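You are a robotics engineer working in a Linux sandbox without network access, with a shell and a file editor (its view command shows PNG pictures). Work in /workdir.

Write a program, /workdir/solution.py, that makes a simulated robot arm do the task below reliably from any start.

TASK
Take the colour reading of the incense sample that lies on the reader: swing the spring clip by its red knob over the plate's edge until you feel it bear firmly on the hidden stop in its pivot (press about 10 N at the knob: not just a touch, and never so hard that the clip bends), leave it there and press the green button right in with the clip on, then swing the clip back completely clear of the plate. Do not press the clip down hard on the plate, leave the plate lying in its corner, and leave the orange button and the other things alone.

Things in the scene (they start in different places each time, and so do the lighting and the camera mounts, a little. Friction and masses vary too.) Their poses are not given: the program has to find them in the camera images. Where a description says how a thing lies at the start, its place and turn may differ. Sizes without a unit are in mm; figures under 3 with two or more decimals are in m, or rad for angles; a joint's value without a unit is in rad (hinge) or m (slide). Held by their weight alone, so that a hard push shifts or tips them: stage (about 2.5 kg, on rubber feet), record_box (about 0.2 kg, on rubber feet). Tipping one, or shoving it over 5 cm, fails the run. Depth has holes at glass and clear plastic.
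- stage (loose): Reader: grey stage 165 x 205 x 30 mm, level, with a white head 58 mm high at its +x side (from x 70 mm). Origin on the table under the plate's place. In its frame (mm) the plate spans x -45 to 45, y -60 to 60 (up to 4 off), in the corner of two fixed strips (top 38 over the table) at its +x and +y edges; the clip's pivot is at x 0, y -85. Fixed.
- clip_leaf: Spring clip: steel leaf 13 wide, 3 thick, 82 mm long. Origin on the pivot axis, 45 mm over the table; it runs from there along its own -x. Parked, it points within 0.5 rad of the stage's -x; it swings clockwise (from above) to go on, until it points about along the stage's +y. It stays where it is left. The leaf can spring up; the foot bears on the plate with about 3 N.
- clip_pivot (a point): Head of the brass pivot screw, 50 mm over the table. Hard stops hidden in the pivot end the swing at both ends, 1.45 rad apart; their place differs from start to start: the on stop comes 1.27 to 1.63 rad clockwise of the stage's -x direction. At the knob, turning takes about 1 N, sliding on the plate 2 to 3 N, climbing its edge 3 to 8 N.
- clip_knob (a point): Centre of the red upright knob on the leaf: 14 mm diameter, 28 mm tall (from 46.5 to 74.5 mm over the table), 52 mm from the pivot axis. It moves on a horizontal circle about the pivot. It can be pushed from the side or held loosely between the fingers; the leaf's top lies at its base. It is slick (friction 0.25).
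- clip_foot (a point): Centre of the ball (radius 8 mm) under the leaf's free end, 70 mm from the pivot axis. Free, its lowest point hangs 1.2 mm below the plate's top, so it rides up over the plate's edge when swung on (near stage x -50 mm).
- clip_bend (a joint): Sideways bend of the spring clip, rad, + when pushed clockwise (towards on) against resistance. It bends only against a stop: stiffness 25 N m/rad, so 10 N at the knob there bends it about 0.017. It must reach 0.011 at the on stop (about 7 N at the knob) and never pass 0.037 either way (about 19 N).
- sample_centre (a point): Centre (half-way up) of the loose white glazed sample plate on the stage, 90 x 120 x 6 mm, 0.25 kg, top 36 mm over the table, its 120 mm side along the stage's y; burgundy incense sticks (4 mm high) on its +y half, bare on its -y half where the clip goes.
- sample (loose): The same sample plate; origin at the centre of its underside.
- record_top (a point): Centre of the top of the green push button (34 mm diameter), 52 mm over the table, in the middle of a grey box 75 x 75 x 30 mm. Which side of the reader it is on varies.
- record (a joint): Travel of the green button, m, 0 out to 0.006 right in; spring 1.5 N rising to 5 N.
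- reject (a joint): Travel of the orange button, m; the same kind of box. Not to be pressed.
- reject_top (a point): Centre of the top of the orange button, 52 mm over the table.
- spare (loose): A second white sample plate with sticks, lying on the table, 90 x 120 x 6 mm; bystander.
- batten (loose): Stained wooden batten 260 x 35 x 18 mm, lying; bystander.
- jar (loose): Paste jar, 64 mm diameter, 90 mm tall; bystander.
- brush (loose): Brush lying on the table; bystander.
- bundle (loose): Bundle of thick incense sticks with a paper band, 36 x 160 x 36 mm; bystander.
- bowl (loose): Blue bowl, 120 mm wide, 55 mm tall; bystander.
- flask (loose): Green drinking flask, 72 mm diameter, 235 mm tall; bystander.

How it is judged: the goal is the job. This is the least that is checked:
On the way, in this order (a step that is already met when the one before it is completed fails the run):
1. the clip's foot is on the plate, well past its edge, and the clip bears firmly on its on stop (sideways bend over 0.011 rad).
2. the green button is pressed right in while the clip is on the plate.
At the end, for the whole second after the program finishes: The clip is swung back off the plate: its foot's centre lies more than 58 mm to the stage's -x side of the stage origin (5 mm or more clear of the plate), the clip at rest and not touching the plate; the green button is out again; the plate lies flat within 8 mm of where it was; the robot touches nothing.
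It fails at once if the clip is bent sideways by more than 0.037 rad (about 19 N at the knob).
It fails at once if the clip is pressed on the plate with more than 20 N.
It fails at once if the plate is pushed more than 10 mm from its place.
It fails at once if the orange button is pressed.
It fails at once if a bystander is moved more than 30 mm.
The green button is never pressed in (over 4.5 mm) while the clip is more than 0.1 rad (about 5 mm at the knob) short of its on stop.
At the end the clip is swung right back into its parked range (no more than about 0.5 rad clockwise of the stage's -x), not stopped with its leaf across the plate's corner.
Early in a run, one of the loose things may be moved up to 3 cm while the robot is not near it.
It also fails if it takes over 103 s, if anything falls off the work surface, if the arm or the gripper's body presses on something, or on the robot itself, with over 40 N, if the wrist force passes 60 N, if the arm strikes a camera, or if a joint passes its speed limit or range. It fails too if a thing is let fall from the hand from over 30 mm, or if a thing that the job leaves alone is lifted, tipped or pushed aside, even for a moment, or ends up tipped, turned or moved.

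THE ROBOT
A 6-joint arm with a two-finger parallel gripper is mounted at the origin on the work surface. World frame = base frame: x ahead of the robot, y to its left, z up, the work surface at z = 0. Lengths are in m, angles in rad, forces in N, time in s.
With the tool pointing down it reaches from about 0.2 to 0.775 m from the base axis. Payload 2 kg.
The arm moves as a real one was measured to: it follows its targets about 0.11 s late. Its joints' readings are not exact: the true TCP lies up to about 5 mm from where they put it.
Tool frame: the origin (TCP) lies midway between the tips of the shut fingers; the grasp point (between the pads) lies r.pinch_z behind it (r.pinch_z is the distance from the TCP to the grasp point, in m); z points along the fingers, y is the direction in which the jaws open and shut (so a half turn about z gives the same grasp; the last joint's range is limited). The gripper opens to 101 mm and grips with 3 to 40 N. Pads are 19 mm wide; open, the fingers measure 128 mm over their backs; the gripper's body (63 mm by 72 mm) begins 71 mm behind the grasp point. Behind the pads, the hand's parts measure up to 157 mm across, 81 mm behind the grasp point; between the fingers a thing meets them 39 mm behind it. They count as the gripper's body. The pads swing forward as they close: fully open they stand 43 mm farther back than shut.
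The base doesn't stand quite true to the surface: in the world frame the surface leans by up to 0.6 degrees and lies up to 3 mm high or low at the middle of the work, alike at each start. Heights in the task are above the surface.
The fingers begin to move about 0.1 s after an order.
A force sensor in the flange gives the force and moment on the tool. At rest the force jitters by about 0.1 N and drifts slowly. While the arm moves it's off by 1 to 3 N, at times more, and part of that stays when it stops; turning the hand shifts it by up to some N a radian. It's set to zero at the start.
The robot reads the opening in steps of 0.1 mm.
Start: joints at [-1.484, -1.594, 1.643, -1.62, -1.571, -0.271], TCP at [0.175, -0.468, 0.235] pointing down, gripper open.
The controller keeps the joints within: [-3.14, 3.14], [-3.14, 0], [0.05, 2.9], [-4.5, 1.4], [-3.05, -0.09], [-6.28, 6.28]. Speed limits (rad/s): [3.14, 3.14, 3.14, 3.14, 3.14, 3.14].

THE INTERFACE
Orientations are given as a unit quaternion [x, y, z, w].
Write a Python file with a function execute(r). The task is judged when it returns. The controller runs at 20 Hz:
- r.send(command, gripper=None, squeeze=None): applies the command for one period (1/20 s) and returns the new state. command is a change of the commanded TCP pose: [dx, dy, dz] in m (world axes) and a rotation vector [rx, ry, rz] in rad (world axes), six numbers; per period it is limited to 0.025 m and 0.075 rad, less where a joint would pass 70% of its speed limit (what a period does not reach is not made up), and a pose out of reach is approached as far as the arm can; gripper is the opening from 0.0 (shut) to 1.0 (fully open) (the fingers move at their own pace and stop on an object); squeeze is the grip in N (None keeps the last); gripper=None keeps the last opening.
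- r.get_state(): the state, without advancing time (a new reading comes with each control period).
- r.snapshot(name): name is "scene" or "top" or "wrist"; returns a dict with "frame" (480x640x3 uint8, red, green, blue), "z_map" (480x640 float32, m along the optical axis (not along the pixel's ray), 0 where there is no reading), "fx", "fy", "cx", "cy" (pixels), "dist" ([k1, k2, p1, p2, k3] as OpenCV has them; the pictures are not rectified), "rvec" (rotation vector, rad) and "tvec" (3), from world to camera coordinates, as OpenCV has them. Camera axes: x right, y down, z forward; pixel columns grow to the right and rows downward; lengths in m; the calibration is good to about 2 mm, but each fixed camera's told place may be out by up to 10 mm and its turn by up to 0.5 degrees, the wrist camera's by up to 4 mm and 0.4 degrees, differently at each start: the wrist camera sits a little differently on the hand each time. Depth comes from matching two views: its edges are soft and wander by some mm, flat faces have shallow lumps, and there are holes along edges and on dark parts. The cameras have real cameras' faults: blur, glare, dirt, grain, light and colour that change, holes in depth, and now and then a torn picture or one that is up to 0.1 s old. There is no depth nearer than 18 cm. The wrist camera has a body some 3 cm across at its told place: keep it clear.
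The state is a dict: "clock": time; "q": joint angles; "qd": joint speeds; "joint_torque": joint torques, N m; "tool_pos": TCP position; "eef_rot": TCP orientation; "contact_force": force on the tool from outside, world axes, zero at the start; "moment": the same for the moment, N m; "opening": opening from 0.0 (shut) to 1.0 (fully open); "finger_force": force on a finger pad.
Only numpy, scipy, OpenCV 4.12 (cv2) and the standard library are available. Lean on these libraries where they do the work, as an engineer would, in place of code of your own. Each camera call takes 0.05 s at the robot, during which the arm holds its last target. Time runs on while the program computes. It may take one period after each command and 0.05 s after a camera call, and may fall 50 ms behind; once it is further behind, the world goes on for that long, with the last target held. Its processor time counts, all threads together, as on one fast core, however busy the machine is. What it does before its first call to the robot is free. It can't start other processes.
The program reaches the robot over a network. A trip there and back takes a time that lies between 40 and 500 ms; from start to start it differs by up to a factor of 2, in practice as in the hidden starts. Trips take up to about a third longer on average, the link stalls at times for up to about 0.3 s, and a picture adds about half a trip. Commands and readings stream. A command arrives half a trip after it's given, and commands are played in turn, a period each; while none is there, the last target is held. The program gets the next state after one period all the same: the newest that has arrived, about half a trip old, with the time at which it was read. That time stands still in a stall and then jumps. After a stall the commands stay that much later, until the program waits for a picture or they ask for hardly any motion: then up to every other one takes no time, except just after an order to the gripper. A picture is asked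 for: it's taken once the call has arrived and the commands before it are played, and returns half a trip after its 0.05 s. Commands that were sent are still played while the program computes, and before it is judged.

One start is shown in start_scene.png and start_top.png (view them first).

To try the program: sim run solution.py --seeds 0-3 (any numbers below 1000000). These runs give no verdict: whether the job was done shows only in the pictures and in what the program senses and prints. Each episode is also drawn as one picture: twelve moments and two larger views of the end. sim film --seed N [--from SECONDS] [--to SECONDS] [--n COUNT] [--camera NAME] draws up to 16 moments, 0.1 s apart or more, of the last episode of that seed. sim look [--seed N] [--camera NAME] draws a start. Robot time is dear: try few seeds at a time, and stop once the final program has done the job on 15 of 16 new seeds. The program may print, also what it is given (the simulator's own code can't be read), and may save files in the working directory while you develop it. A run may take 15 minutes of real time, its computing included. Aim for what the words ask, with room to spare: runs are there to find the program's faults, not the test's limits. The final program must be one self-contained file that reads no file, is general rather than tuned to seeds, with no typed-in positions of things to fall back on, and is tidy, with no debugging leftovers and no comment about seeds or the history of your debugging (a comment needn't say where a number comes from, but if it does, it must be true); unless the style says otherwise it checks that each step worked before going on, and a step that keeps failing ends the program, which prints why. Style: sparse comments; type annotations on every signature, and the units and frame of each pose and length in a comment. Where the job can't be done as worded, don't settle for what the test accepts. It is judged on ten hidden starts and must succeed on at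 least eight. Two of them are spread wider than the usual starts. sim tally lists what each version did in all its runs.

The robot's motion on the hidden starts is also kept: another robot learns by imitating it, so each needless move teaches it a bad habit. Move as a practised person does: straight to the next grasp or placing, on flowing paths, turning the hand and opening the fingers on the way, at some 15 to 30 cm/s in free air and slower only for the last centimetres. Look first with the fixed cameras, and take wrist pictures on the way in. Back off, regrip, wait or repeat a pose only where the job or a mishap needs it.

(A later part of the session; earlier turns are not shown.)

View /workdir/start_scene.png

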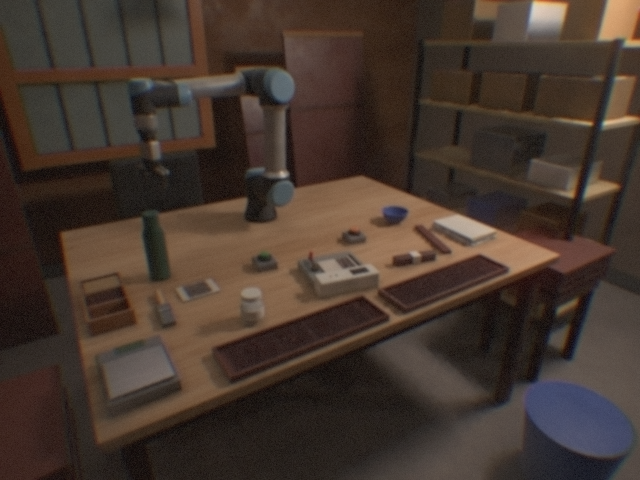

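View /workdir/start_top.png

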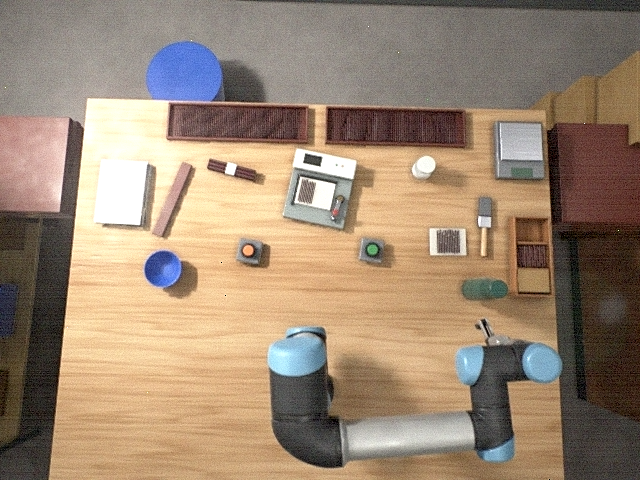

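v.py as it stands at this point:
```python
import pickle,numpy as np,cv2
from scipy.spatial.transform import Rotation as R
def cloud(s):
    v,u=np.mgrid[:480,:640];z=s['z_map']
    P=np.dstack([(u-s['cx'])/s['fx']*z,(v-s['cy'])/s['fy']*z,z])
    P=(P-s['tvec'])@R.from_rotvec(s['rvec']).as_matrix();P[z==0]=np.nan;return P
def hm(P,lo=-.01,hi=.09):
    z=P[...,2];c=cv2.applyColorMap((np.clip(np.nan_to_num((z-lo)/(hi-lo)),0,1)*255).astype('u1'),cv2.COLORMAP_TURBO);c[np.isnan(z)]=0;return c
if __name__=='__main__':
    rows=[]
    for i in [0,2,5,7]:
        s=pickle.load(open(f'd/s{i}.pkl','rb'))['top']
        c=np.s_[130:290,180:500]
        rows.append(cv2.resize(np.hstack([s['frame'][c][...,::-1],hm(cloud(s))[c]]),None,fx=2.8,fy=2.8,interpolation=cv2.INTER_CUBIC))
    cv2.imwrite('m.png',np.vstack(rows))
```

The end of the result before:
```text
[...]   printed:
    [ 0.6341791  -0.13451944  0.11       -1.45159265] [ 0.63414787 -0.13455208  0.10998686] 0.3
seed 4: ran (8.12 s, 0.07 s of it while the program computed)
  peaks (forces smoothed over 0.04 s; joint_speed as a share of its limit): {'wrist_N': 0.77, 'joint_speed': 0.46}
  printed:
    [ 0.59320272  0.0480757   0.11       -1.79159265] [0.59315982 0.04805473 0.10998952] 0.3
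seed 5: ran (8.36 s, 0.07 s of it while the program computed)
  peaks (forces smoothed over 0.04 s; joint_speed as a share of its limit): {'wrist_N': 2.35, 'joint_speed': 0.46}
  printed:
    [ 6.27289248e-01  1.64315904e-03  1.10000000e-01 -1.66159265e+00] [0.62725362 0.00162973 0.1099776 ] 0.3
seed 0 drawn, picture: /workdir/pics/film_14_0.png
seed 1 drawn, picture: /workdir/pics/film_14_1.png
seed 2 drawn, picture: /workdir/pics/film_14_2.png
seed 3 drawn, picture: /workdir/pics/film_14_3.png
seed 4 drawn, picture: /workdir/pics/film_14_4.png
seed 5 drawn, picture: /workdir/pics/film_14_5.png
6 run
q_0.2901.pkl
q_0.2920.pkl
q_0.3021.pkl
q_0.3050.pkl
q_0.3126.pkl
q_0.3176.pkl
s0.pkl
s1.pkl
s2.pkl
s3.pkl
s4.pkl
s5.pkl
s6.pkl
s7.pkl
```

```bash
cd /workdir; python3 - <<'E'
from v import *
import glob
Ds=[pickle.load(open(f,'rb')) for f in sorted(glob.glob('d/q_*'))]
cv2.imwrite('m.png',np.vstack([np.hstack([D['w1']['frame'][...,::-1],hm(cloud(D['w1'])),D['w3']['frame'][...,::-1]]) for D in Ds[:4]]))
cv2.imwrite('m2.png',np.vstack([np.hstack([D['w2']['frame'][...,::-1] for D in Ds[i:i+3]]) for i in (0,3)]+[np.hstack([D['w0']['frame'][...,::-1] for D in Ds[i:i+3]]) for i in (0,3)]))
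E
```

View /workdir/m.png

View /workdir/m2.png

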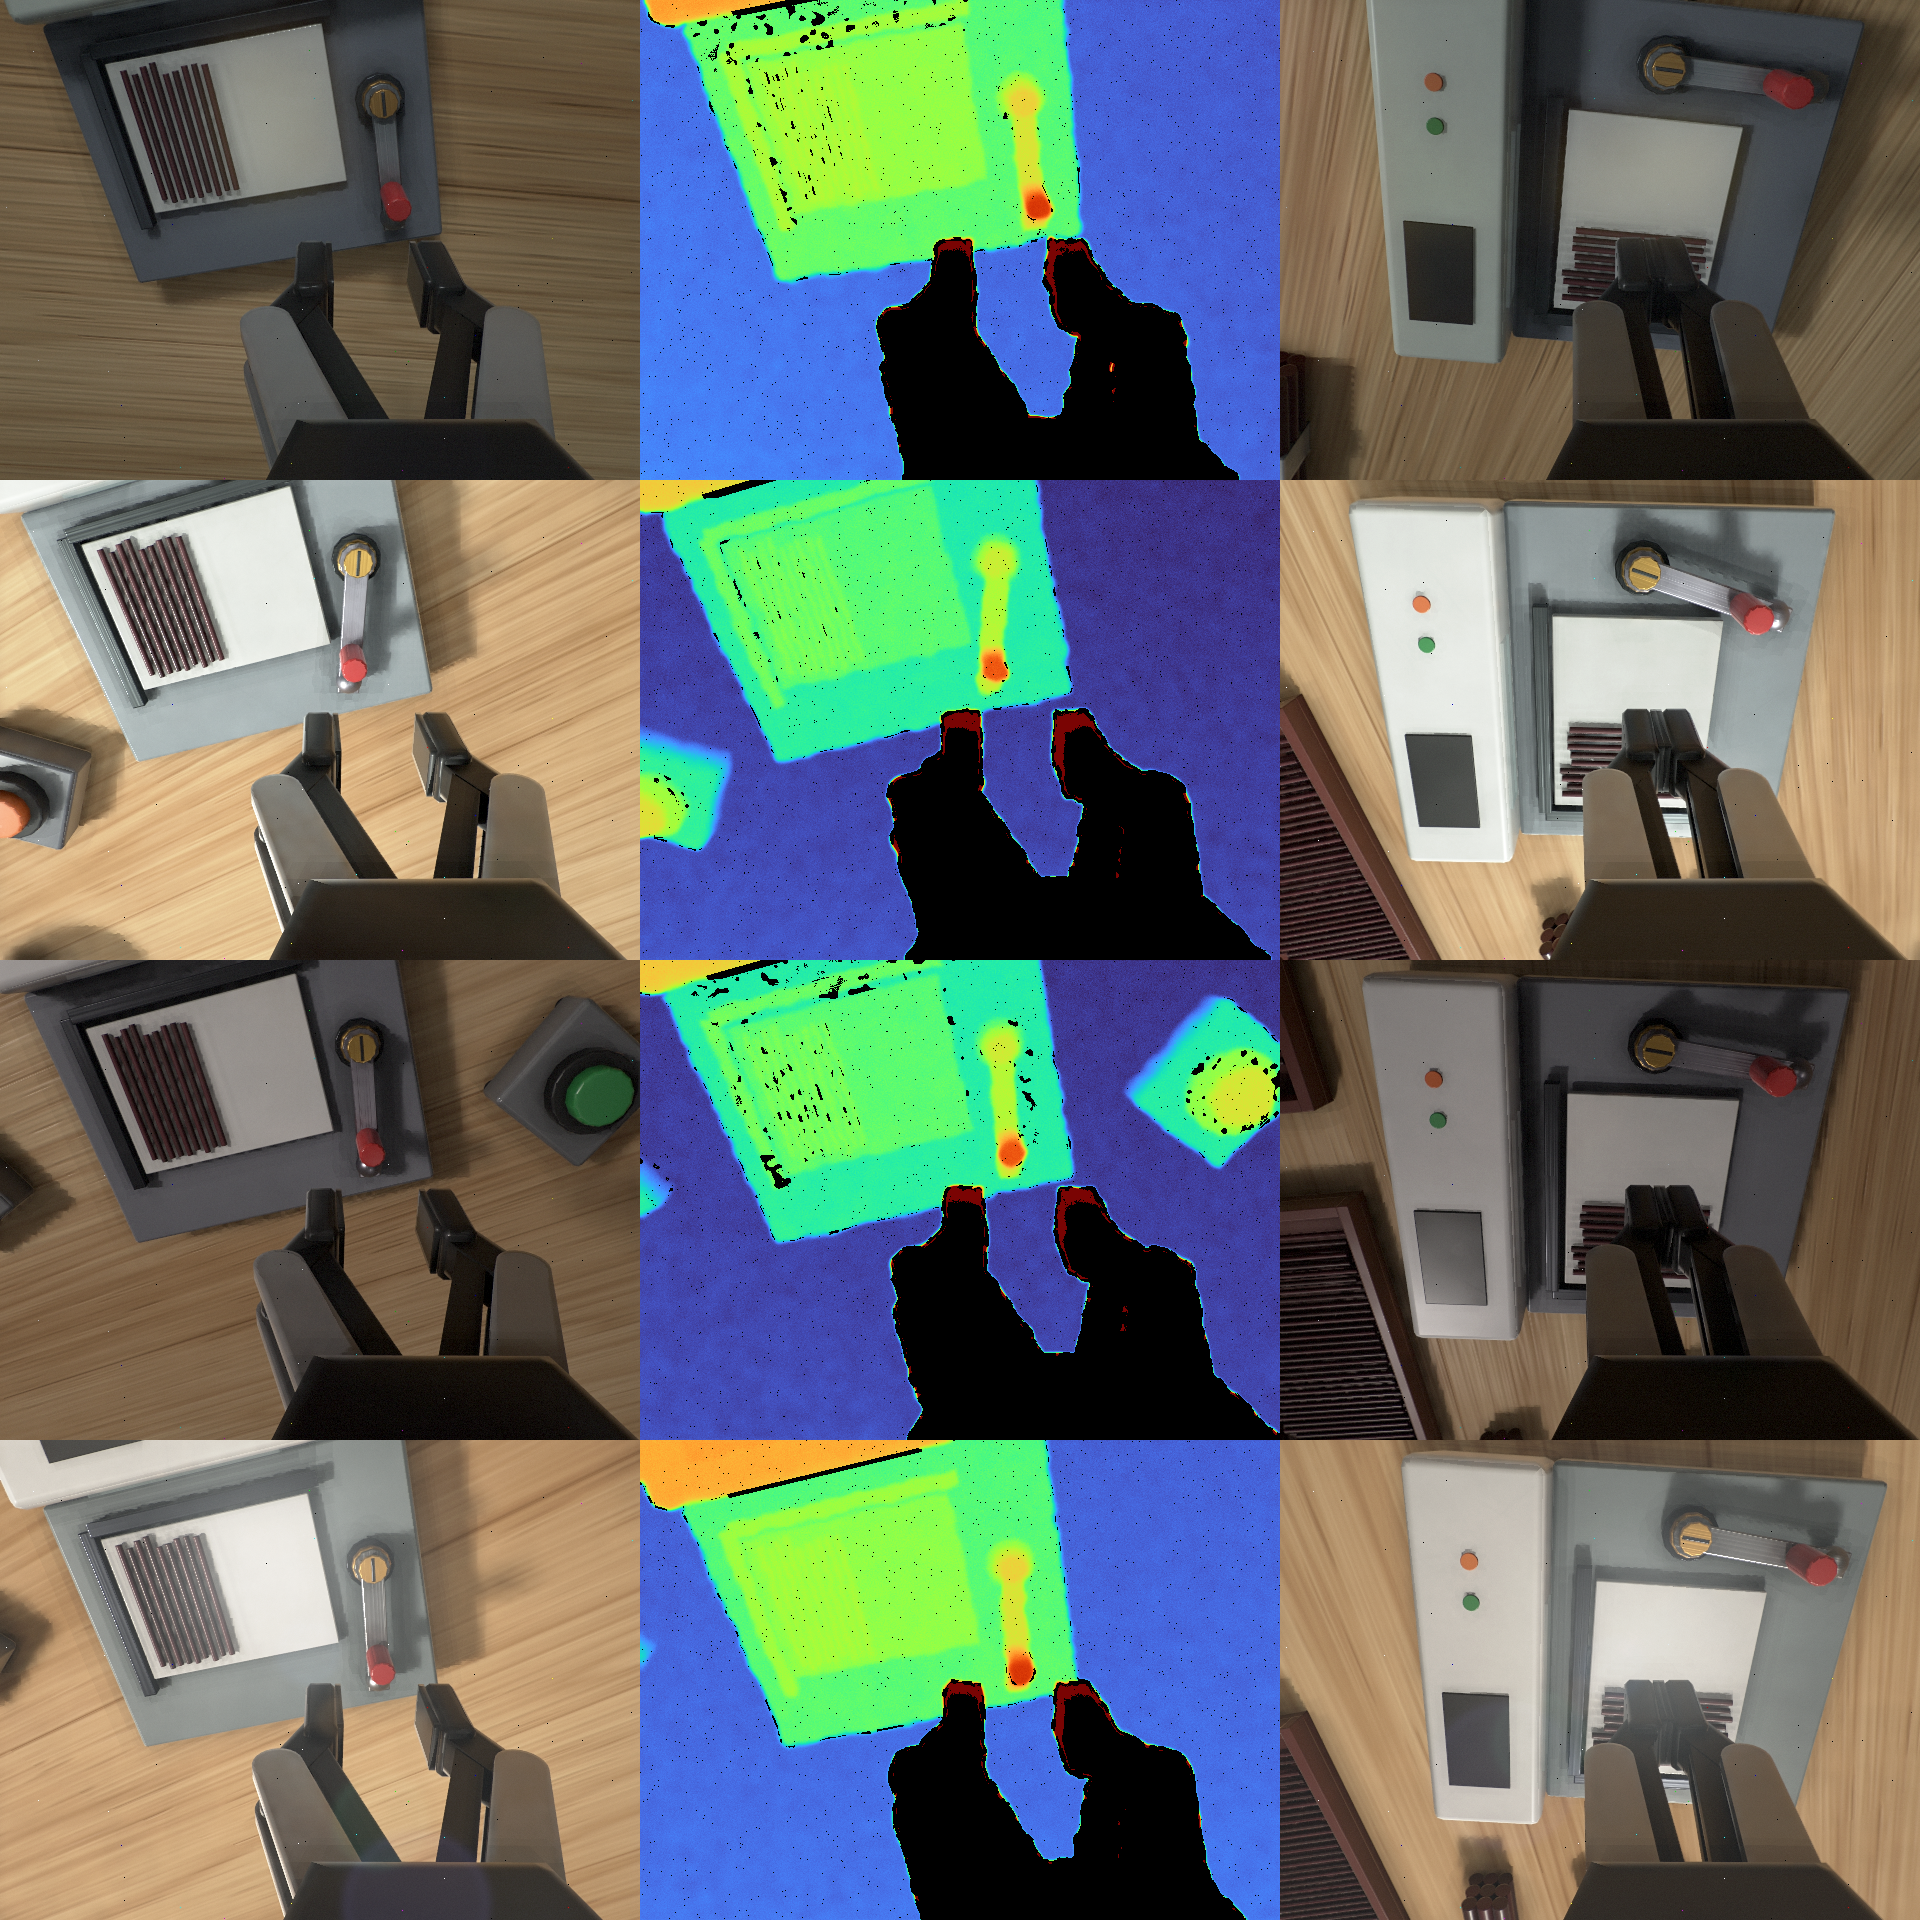

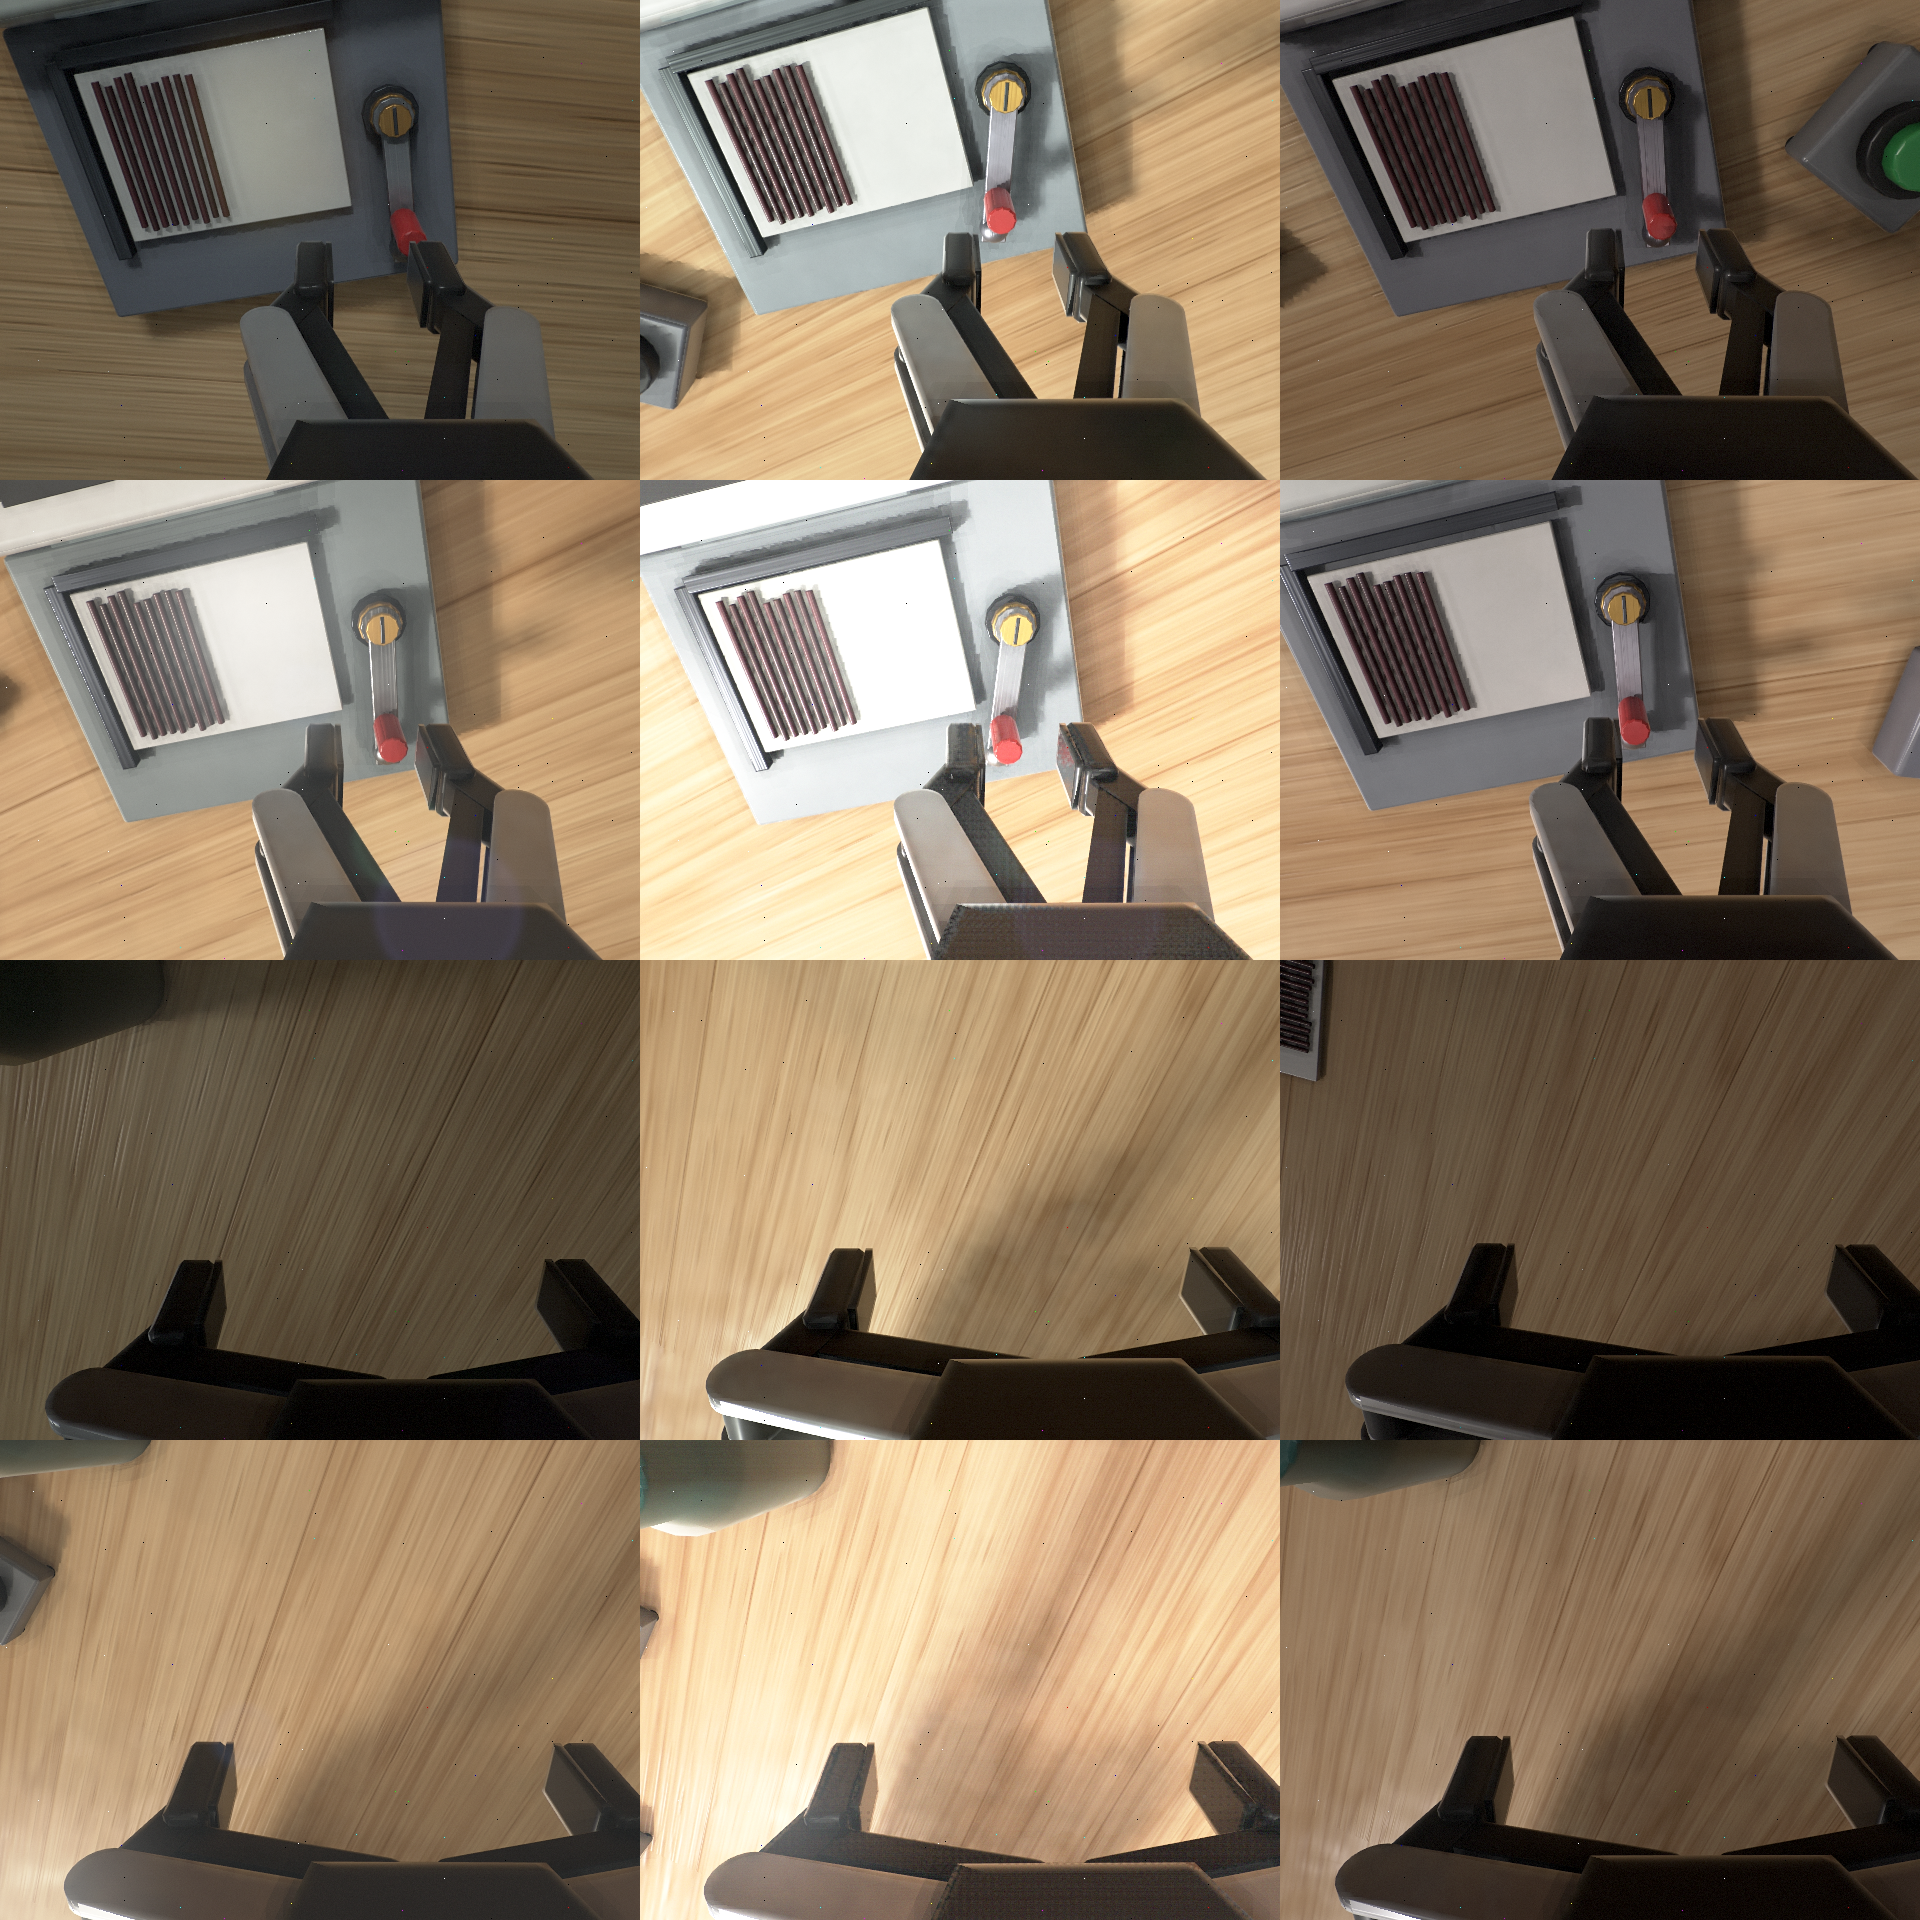

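```bash
cd /workdir; cat > solution.py <<'E'
"""Swing the reader's clip onto its stop, press the green button, swing the clip back.

Units are m, rad, N and s. Points are in the world frame unless a comment names another.
A pose is the TCP's [x, y, z, yaw] in the world frame, tool pointing down, where yaw is
the heading of the tool's x axis (the wrist camera's side).
A clip angle is measured clockwise from the stage's -x.
"""
from __future__ import annotations

from dataclasses import dataclass
from typing import Any, Callable, Iterable, TypeVar

import cv2
import numpy as np
from scipy.interpolate import BSpline
from scipy.ndimage import map_coordinates
from scipy.spatial.distance import cdist
from scipy.spatial.transform import Rotation

Array = np.ndarray
Found = TypeVar("Found")

# Heights over the table, m.
STAGE_TOP = 0.030
PLATE_TOP = 0.036
HEAD_TOP = 0.058
PIVOT_TOP = 0.050
KNOB_MIDDLE = 0.0605
BUTTON_TOP = 0.052
SWING_HEIGHT = 0.055
CLIP_VIEW_HEIGHT = 0.160
BUTTON_VIEW_HEIGHT = 0.130

PIVOT_ON_STAGE = np.array([0.0, -0.085])  # m, stage frame
KNOB_ARM = 0.052  # m from the pivot axis
KNOB_DIAMETER = 0.014  # m
BUTTON_DIAMETER = 0.034  # m
BUTTON_TRAVEL = 0.006  # m, world -z
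ON_STOP_RANGE = (1.27, 1.63)  # clip angles, rad
STOP_SPAN = 1.45  # rad
PARKED_LIMIT = 0.38  # clip angle up to which the leaf clears the plate's corner, rad

FULL_OPENING = 0.101  # m along tool y
PLAY = 0.005  # m between the knob and each pad, along tool y
KNOB_OPENING = (KNOB_DIAMETER + 2 * PLAY) / FULL_OPENING
# Spheres round the fingers, knuckles, camera and wrist: [ahead, left, up, radius], m from
# the TCP, with "ahead" along the pose's yaw.
HAND_SPHERES = np.array([
    [0.0, 0.0, 0.03, 0.06], [0.0, 0.04, 0.10, 0.04], [0.0, -0.04, 0.10, 0.04],
    [0.093, 0.023, 0.174, 0.04], [0.0, 0.0, 0.18, 0.06]])

PERIOD = 0.05  # s
TRAVEL_SPEED = 0.28  # m/s
APPROACH_SPEED = 0.15  # m/s
SWING_SPEED = 0.07  # m/s
TURN_RATE = 1.3  # rad/s
RAMP_TIME = 0.4  # s
ATTEMPTS = 3


class Failure(Exception):
    """A step could not be completed."""


def heading(yaw: float) -> Array:
    return np.array([np.cos(yaw), np.sin(yaw)])


def turn(yaw: float) -> Array:
    return np.column_stack([heading(yaw), heading(yaw + np.pi / 2)])


def shifted(pose: Array, ahead: float = 0.0, up: float = 0.0) -> Array:
    """The pose moved along its own yaw and along world z, m."""
    return pose + np.r_[ahead * heading(pose[3]), up, 0.0]


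@dataclass
class Clip:
    pivot: Array  # world xy, m
    table: float  # world z of the table under the reader, m
    stage_yaw: float  # world heading of the stage's +x, rad
    angle: float  # clip angle, rad

    def pose(self, angle: float, lead: float = 0.0, height: float = SWING_HEIGHT) -> Array:
        """Pose astride the knob: `lead` m clockwise of it, `height` m over the table."""
        yaw = self.stage_yaw - angle
        return np.r_[self.pivot + turn(yaw) @ [-KNOB_ARM, lead], self.table + height, yaw]

    def angle_of(self, point: Array) -> float:
        x, y = (point[:2] - self.pivot) @ turn(self.stage_yaw)
        return float(np.arctan2(y, -x))


@dataclass
class Blob:
    pixels: Array  # rows of [column, row]
    point: Array  # median of its depth points, world, m
    area: float  # m^2, facing the camera


class View:
    """A picture from the top or the wrist camera; neither has lens distortion."""

    def __init__(self, shot: dict[str, Any], correction: Array | float = 0.0) -> None:
        self.rgb = cv2.medianBlur(shot["frame"], 3).astype(np.float32)
        self.depth = shot["z_map"]  # m along the optical axis
        rotation = Rotation.from_rotvec(shot["rvec"]).as_matrix()
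        self.eye = correction - np.asarray(shot["tvec"]) @ rotation  # world, m
        self.projection = np.array([[shot["fx"], 0, shot["cx"]],
                                    [0, shot["fy"], shot["cy"]], [0, 0, 1]]) @ rotation
        v, u = np.indices(self.depth.shape)
        self.rays = np.dstack([u, v, np.ones_like(u)]) @ np.linalg.inv(self.projection).T
        self.points = self.eye + self.rays * self.depth[..., None]  # world, m
        self.points[self.depth <= 0] = np.nan

    def project(self, points: Array) -> Array:
        image = (points - self.eye) @ self.projection.T
        return image[..., :2] / image[..., 2:]

    def on_level(self, pixels: Array, z: float) -> Array:
        """World xy (m) at which the pixels' rays reach world height z (m)."""
        rays = self.rays[pixels[:, 1], pixels[:, 0]]
        return self.eye[:2] + rays[:, :2] * (z - self.eye[2]) / rays[:, 2:]

    def excess(self, channel: int) -> Array:
        """Share by which one colour channel exceeds both others."""
        own = self.rgb[..., channel]
        others = np.maximum(self.rgb[..., channel - 1], self.rgb[..., channel - 2])
        return (own - others) / (own + 10)

    def blobs(self, mask: Array) -> list[Blob]:
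        mask = cv2.morphologyEx(mask.astype(np.uint8), cv2.MORPH_OPEN, np.ones((3, 3)))
        mask = cv2.morphologyEx(mask, cv2.MORPH_CLOSE, np.ones((7, 7)))
        _, labels, stats, _ = cv2.connectedComponentsWithStats(mask)
        focal = np.sqrt(np.linalg.det(self.projection))
        found = []
        for label, (left, top, width, height, count) in enumerate(stats[1:], 1):
            v, u = np.nonzero(labels[top:top + height, left:left + width] == label)
            v, u = v + top, u + left
            valid = self.depth[v, u] > 0
            if valid.sum() >= 10:
                scale = np.median(self.depth[v, u][valid]) / focal
                point = np.median(self.points[v, u][valid], axis=0)
                found.append(Blob(np.c_[u, v], point, count * scale ** 2))
        return found


def heights_over_table(top: View) -> Array:
    """Height (m) of each pixel over the fitted plane of the table."""
    points = top.points[::4, ::4].reshape(-1, 3)
    points = points[np.abs(points[:, 2]) < 0.04]
    design = np.c_[points[:, :2], np.ones(len(points))]
    plane = np.array([0.0, 0.0, np.median(points[:, 2])])
    for tolerance in (0.02, 0.012, 0.008):
        near = np.abs(design @ plane - points[:, 2]) < tolerance
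        plane = np.linalg.lstsq(design[near], points[near, 2], rcond=None)[0]
    return top.points[..., 2] - top.points[..., :2] @ plane[:2] - plane[2]


def find_reader(top: View, heights: Array) -> Clip | None:
    """Match the reader's relief to a height map of the table."""
    corner, cell, shape = np.array([0.1, -0.6]), 0.0075, (120, 160)  # world xy and size, m
    cells = (top.points[..., :2] - corner) / cell
    inside = ((cells >= 0) & (cells < shape)).all(axis=-1)
    index = np.ravel_multi_index(cells[inside].astype(int).T, shape)
    total, count = (
        cv2.GaussianBlur(np.bincount(index, weights, np.prod(shape)).reshape(shape)
                         .astype(np.float32), (0, 0), 0.7)
        for weights in (np.clip(heights[inside], 0.0, 0.08), None))
    relief = total / (count + 1e-6)
    half = 25
    grid = np.moveaxis(np.mgrid[-half:half + 1, -half:half + 1], 0, -1) * cell

    def match(yaw: float) -> tuple[float, float, tuple[int, int]]:
        x, y = np.moveaxis(grid @ turn(yaw), -1, 0)  # stage frame, m
        inset = np.minimum.reduce([x + 0.095, 0.125 - x, y + 0.115, 0.090 - y])
        model = (np.interp(inset, [-cell, cell], [0, 1])
                 * np.interp(x - 0.070, [-cell, cell], [STAGE_TOP, HEAD_TOP]))
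        mask = (inset > -0.02).astype(np.float32)
        errors = cv2.matchTemplate(relief, model.astype(np.float32), cv2.TM_SQDIFF, mask=mask)
        error, _, place, _ = cv2.minMaxLoc(errors)
        return error / mask.sum(), yaw, place[::-1]

    _, yaw, _ = min(map(match, np.arange(-np.pi, np.pi, 0.15)))
    error, yaw, place = min(map(match, yaw + np.linspace(-0.1, 0.1, 11)))
    if error > 0.014 ** 2:
        return None
    origin = corner + (np.array(place) + half + 0.5) * cell
    return Clip(origin + turn(yaw) @ PIVOT_ON_STAGE, 0.0, yaw, PARKED_LIMIT / 2)


def green_buttons(view: View) -> list[Blob]:
    """Green blobs of the button's size, shape and height, the greenest first."""
    green = view.excess(1)
    buttons = []
    for blob in view.blobs(green > 0.14):
        if abs(blob.point[2] - BUTTON_TOP) < 0.03:
            outline = view.on_level(blob.pixels, blob.point[2]).astype(np.float32)
            sides = np.array(cv2.minAreaRect(outline)[1]) / BUTTON_DIAMETER
            if sides.min() > 0.6 and sides.max() < 1.45:
                buttons.append(blob)
    return sorted(buttons, key=lambda b: -np.median(green[b.pixels[:, 1], b.pixels[:, 0]]))


def find_obstacles(top: View, heights: Array, hand: Array) -> Array:
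    """World points (m) on tall things, without the robot, whose TCP is at `hand`."""
    heights = cv2.medianBlur(np.nan_to_num(heights).astype(np.float32), 3)
    arm = cv2.dilate((heights > 0.28).astype(np.uint8), np.ones((15, 15))) > 0
    points = top.points[(heights > 0.11) & ~arm]
    return points[(np.linalg.norm(points[:, :2], axis=1) > 0.2)
                  & (np.linalg.norm(points[:, :2] - hand[:2], axis=1) > 0.08)]


def camera_correction(view: View, state: dict[str, Any]) -> Array:
    """Error of the wrist camera's told place (tool frame, m), from the open fingers' outline."""
    x, y, z = 0.0095, FULL_OPENING / 2, -0.043  # a pad's tip corner, tool frame, m
    edges = [([x, y + 0.003, z], [x, y + 0.010, z], [0, 0, 1]),
             ([x, y, z], [-x, y, z], [0, -0.6, 0]),
             ([-x, y, z], [-x, y, z - 0.02], [0, -0.6, 0])]
    outline = np.vstack([np.linspace(a, b, 8) for a, b, _ in edges])
    outward = 0.0008 * np.repeat([normal for _, _, normal in edges], 8, axis=0)
    outline, outward = (np.vstack([side, side * [1, -1, 1]]) for side in (outline, outward))
    tool = Rotation.from_quat(state["eef_rot"]).as_matrix()
    brightness = np.log(cv2.GaussianBlur(view.rgb[..., 0], (0, 0), 1.0) + 30)

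    def sample(points: Array) -> Array:
        pixels = view.project(points @ tool.T + state["tool_pos"])
        return map_coordinates(brightness, [pixels[..., 1], pixels[..., 0]], order=1)

    best = np.zeros(3)
    for step in (0.0008, 0.0002):
        trials = best + step * np.mgrid[-8:9, -8:9, -8:9].reshape(3, -1).T
        seen = outline - trials[:, None]
        contrast = np.tanh(2 * (sample(seen + outward) - sample(seen - outward))).mean(axis=1)
        best = trials[contrast.argmax()]
    return best if contrast.max() > 0.25 else None


def plate_yaw(view: View, clip: Clip) -> float:
    """The stage's world yaw (rad), refined by the edges of the plate, sticks and strips."""
    grid = np.moveaxis(np.mgrid[-0.055:0.06:0.0007, -0.005:0.075:0.0007], 0, -1)  # stage frame, m
    yaw = clip.stage_yaw
    for window in (0.4, 0.2, 0.2):
        xy = clip.pivot + (grid - PIVOT_ON_STAGE) @ turn(yaw).T
        pixels = view.project(np.dstack([xy, np.full(xy.shape[:2], clip.table + PLATE_TOP)]))
        flat = cv2.remap(view.rgb[..., 1], pixels.astype(np.float32), None, cv2.INTER_LINEAR,
                         borderValue=np.nan)
        along_x, along_y = np.gradient(cv2.GaussianBlur(flat, (0, 0), 1.5))
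        skew = (np.arctan2(along_y, along_x) + np.pi / 4) % (np.pi / 2) - np.pi / 4
        near = np.abs(skew) < window
        if near.any():
            yaw += np.average(skew[near], weights=(along_x ** 2 + along_y ** 2)[near] + 1e-9)
    return float(yaw)


def find_clip(view: View, guess: Clip) -> Clip | None:
    """Find the red knob and the brass screw, one knob arm apart, in a wrist picture."""
    red, green, blue = np.moveaxis(view.rgb, -1, 0)
    off_table = view.points[..., 2] > guess.table + STAGE_TOP
    brass = ((green - blue) / (green + 10) > 0.16) & (red > 0.95 * green) & (green > 0.6 * red)
    screws = [blob for blob in view.blobs(brass & off_table)
              if 0.8e-4 < blob.area < 5e-4 and np.linalg.norm(blob.point[:2] - guess.pivot) < 0.07]
    knobs = [blob for blob in view.blobs(view.excess(0) > 0.33)
             if 1e-4 < blob.area < 7e-4 and blob.point[2] > guess.table + PIVOT_TOP]
    for screw in sorted(screws, key=lambda blob: -blob.area):
        bare_plate = screw.point[:2] + turn(guess.stage_yaw) @ [0.0, 0.052]  # world xy, m
        on_plate = np.linalg.norm(view.points[..., :2] - bare_plate, axis=-1) < 0.03
        if on_plate.sum() < 200:
            continue
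        levels = view.points[on_plate, 2]
        table = float(np.median(levels[levels < np.percentile(levels, 30) + 0.003])) - PLATE_TOP
        outline = view.on_level(screw.pixels, table + PIVOT_TOP)
        clip = Clip(outline.mean(axis=0), table, guess.stage_yaw, guess.angle)
        for knob in knobs:
            centre = view.on_level(knob.pixels, table + KNOB_MIDDLE).mean(axis=0)
            if abs(np.linalg.norm(centre - clip.pivot) - KNOB_ARM) < 0.005:
                clip.stage_yaw = plate_yaw(view, clip)
                clip.angle = clip.angle_of(centre)
                clip.dbg = (np.linalg.norm(centre - clip.pivot)*1e3, screw.area*1e6, knob.area*1e6, (screw.point[2]-table)*1e3)
                return clip
    return None
E
cat > t1.py <<'E'
import pickle,glob,time
from solution import *
np.set_printoptions(suppress=True,precision=2,linewidth=200)
for f in sorted(glob.glob('d/q_*')):
    D=pickle.load(open(f,'rb')); top=View(D['top']);h=heights_over_table(top);g=find_reader(top,h)
    ob=find_obstacles(top,h,D['s0']['tool_pos'])
    c=camera_correction(View(D['w0']),D['s0']); print(f,'corr',c*1e3,g.pivot*1e3,round(g.stage_yaw,3),[b.point for b in green_buttons(top)],len(ob),ob.min(0),ob.max(0))
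    out={}
    for w,s in [('w1','s1'),('w1b','s1'),('w2','s2'),('w3','s3')]:
        T=Rotation.from_quat(D[s]['eef_rot']); k=find_clip(View(D[w],T.apply(c)),g)
        if k is None: print(w,None);continue
        out[w]=(k.pivot,T.as_matrix()[:2,:2]);print('  ',w,k.pivot*1e3,round(k.table*1e3,1),round(k.stage_yaw,3),round(k.angle,3),np.array(k.dbg))
    print('   residual',np.linalg.solve(out['w2'][1]-out['w3'][1],out['w3'][0]-out['w2'][0])*1e3)
E
python3 t1.py
```

```text
d/q_0.2901.pkl corr [2.4 2.4 3.4] [587.05 -54.74] 0.308 [array([0.59, 0.37, 0.05])] 556 [ 0.32 -0.5   0.1 ] [ 0.39 -0.44  0.23]
   w1 [581.6  -69.07] -1.2 0.28 0.001 [ 55.2  250.11 253.23  49.12]
   w1b [580.87 -69.67] -1.2 0.281 0.007 [ 54.34 223.31 252.6   49.35]
   w2 [580.89 -69.05] -1.3 0.279 0.006 [ 52.63 230.36 225.94  49.38]
   w3 [582.04 -71.39] -1.4 0.281 0.044 [ 53.87 217.07 259.61  49.49]
   residual [-1.17  1.81]
d/q_0.2920.pkl corr [ 0.4 -0.4 -0.2] [583.45  -3.13] -0.272 [array([ 0.66, -0.19,  0.04])] 655 [ 0.2 -0.6  0.1] [0.41 0.01 0.23]
w1 None
w1b None
   w2 [584.08  -1.22] -3.7 -0.243 0.262 [ 56.54 306.02 224.79  49.37]
   w3 [584.06  -4.36] -3.7 -0.234 0.339 [ 56.77 288.74 203.78  49.6 ]
   residual [-1.1   2.35]
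d/q_0.3021.pkl corr [-1.4 -1.4  0.6] [624.25 -50.4 ] -0.142 [array([ 0.54, -0.16,  0.05])] 650 [ 0.19 -0.61  0.11] [0.37 0.07 0.24]
   w1 [619.89 -47.59] -4.4 -0.128 0.108 [ 56.14 295.74 249.33  49.24]
   w1b [619.57 -47.44] -4.4 -0.127 0.108 [ 55.81 285.38 241.58  49.3 ]
   w2 [620.16 -47.64] -4.1 -0.129 0.107 [ 56.46 297.67 260.81  49.15]
   w3 [619.69 -50.23] -4.1 -0.123 0.181 [ 55.66 293.33 264.17  49.24]
   residual [-1.46  1.61]
d/q_0.3050.pkl corr [ 4.  -1.   2.6] [570.09 -48.57] -0.252 [array([ 0.46, -0.36,  0.05])] 654 [ 0.2  -0.54  0.11] [0.43 0.07 0.24]
   w1 [547.64 -45.1 ] -1.0 -0.241 0.11 [ 55.89 176.9  166.4   50.15]
   w1b [547.66 -45.21] -1.0 -0.242 0.112 [ 55.96 175.61 169.91  50.11]
   w2 [548.35 -44.92] -1.1 -0.243 0.105 [ 55.22 189.22 216.45  50.16]
w3 None
Traceback (most recent call last):
  File "/workdir/t1.py", line 13, in <module>
    print('   residual',np.linalg.solve(out['w2'][1]-out['w3'][1],out['w3'][0]-out['w2'][0])*1e3)
                                                     ~~~^^^^^^
KeyError: 'w3'
```

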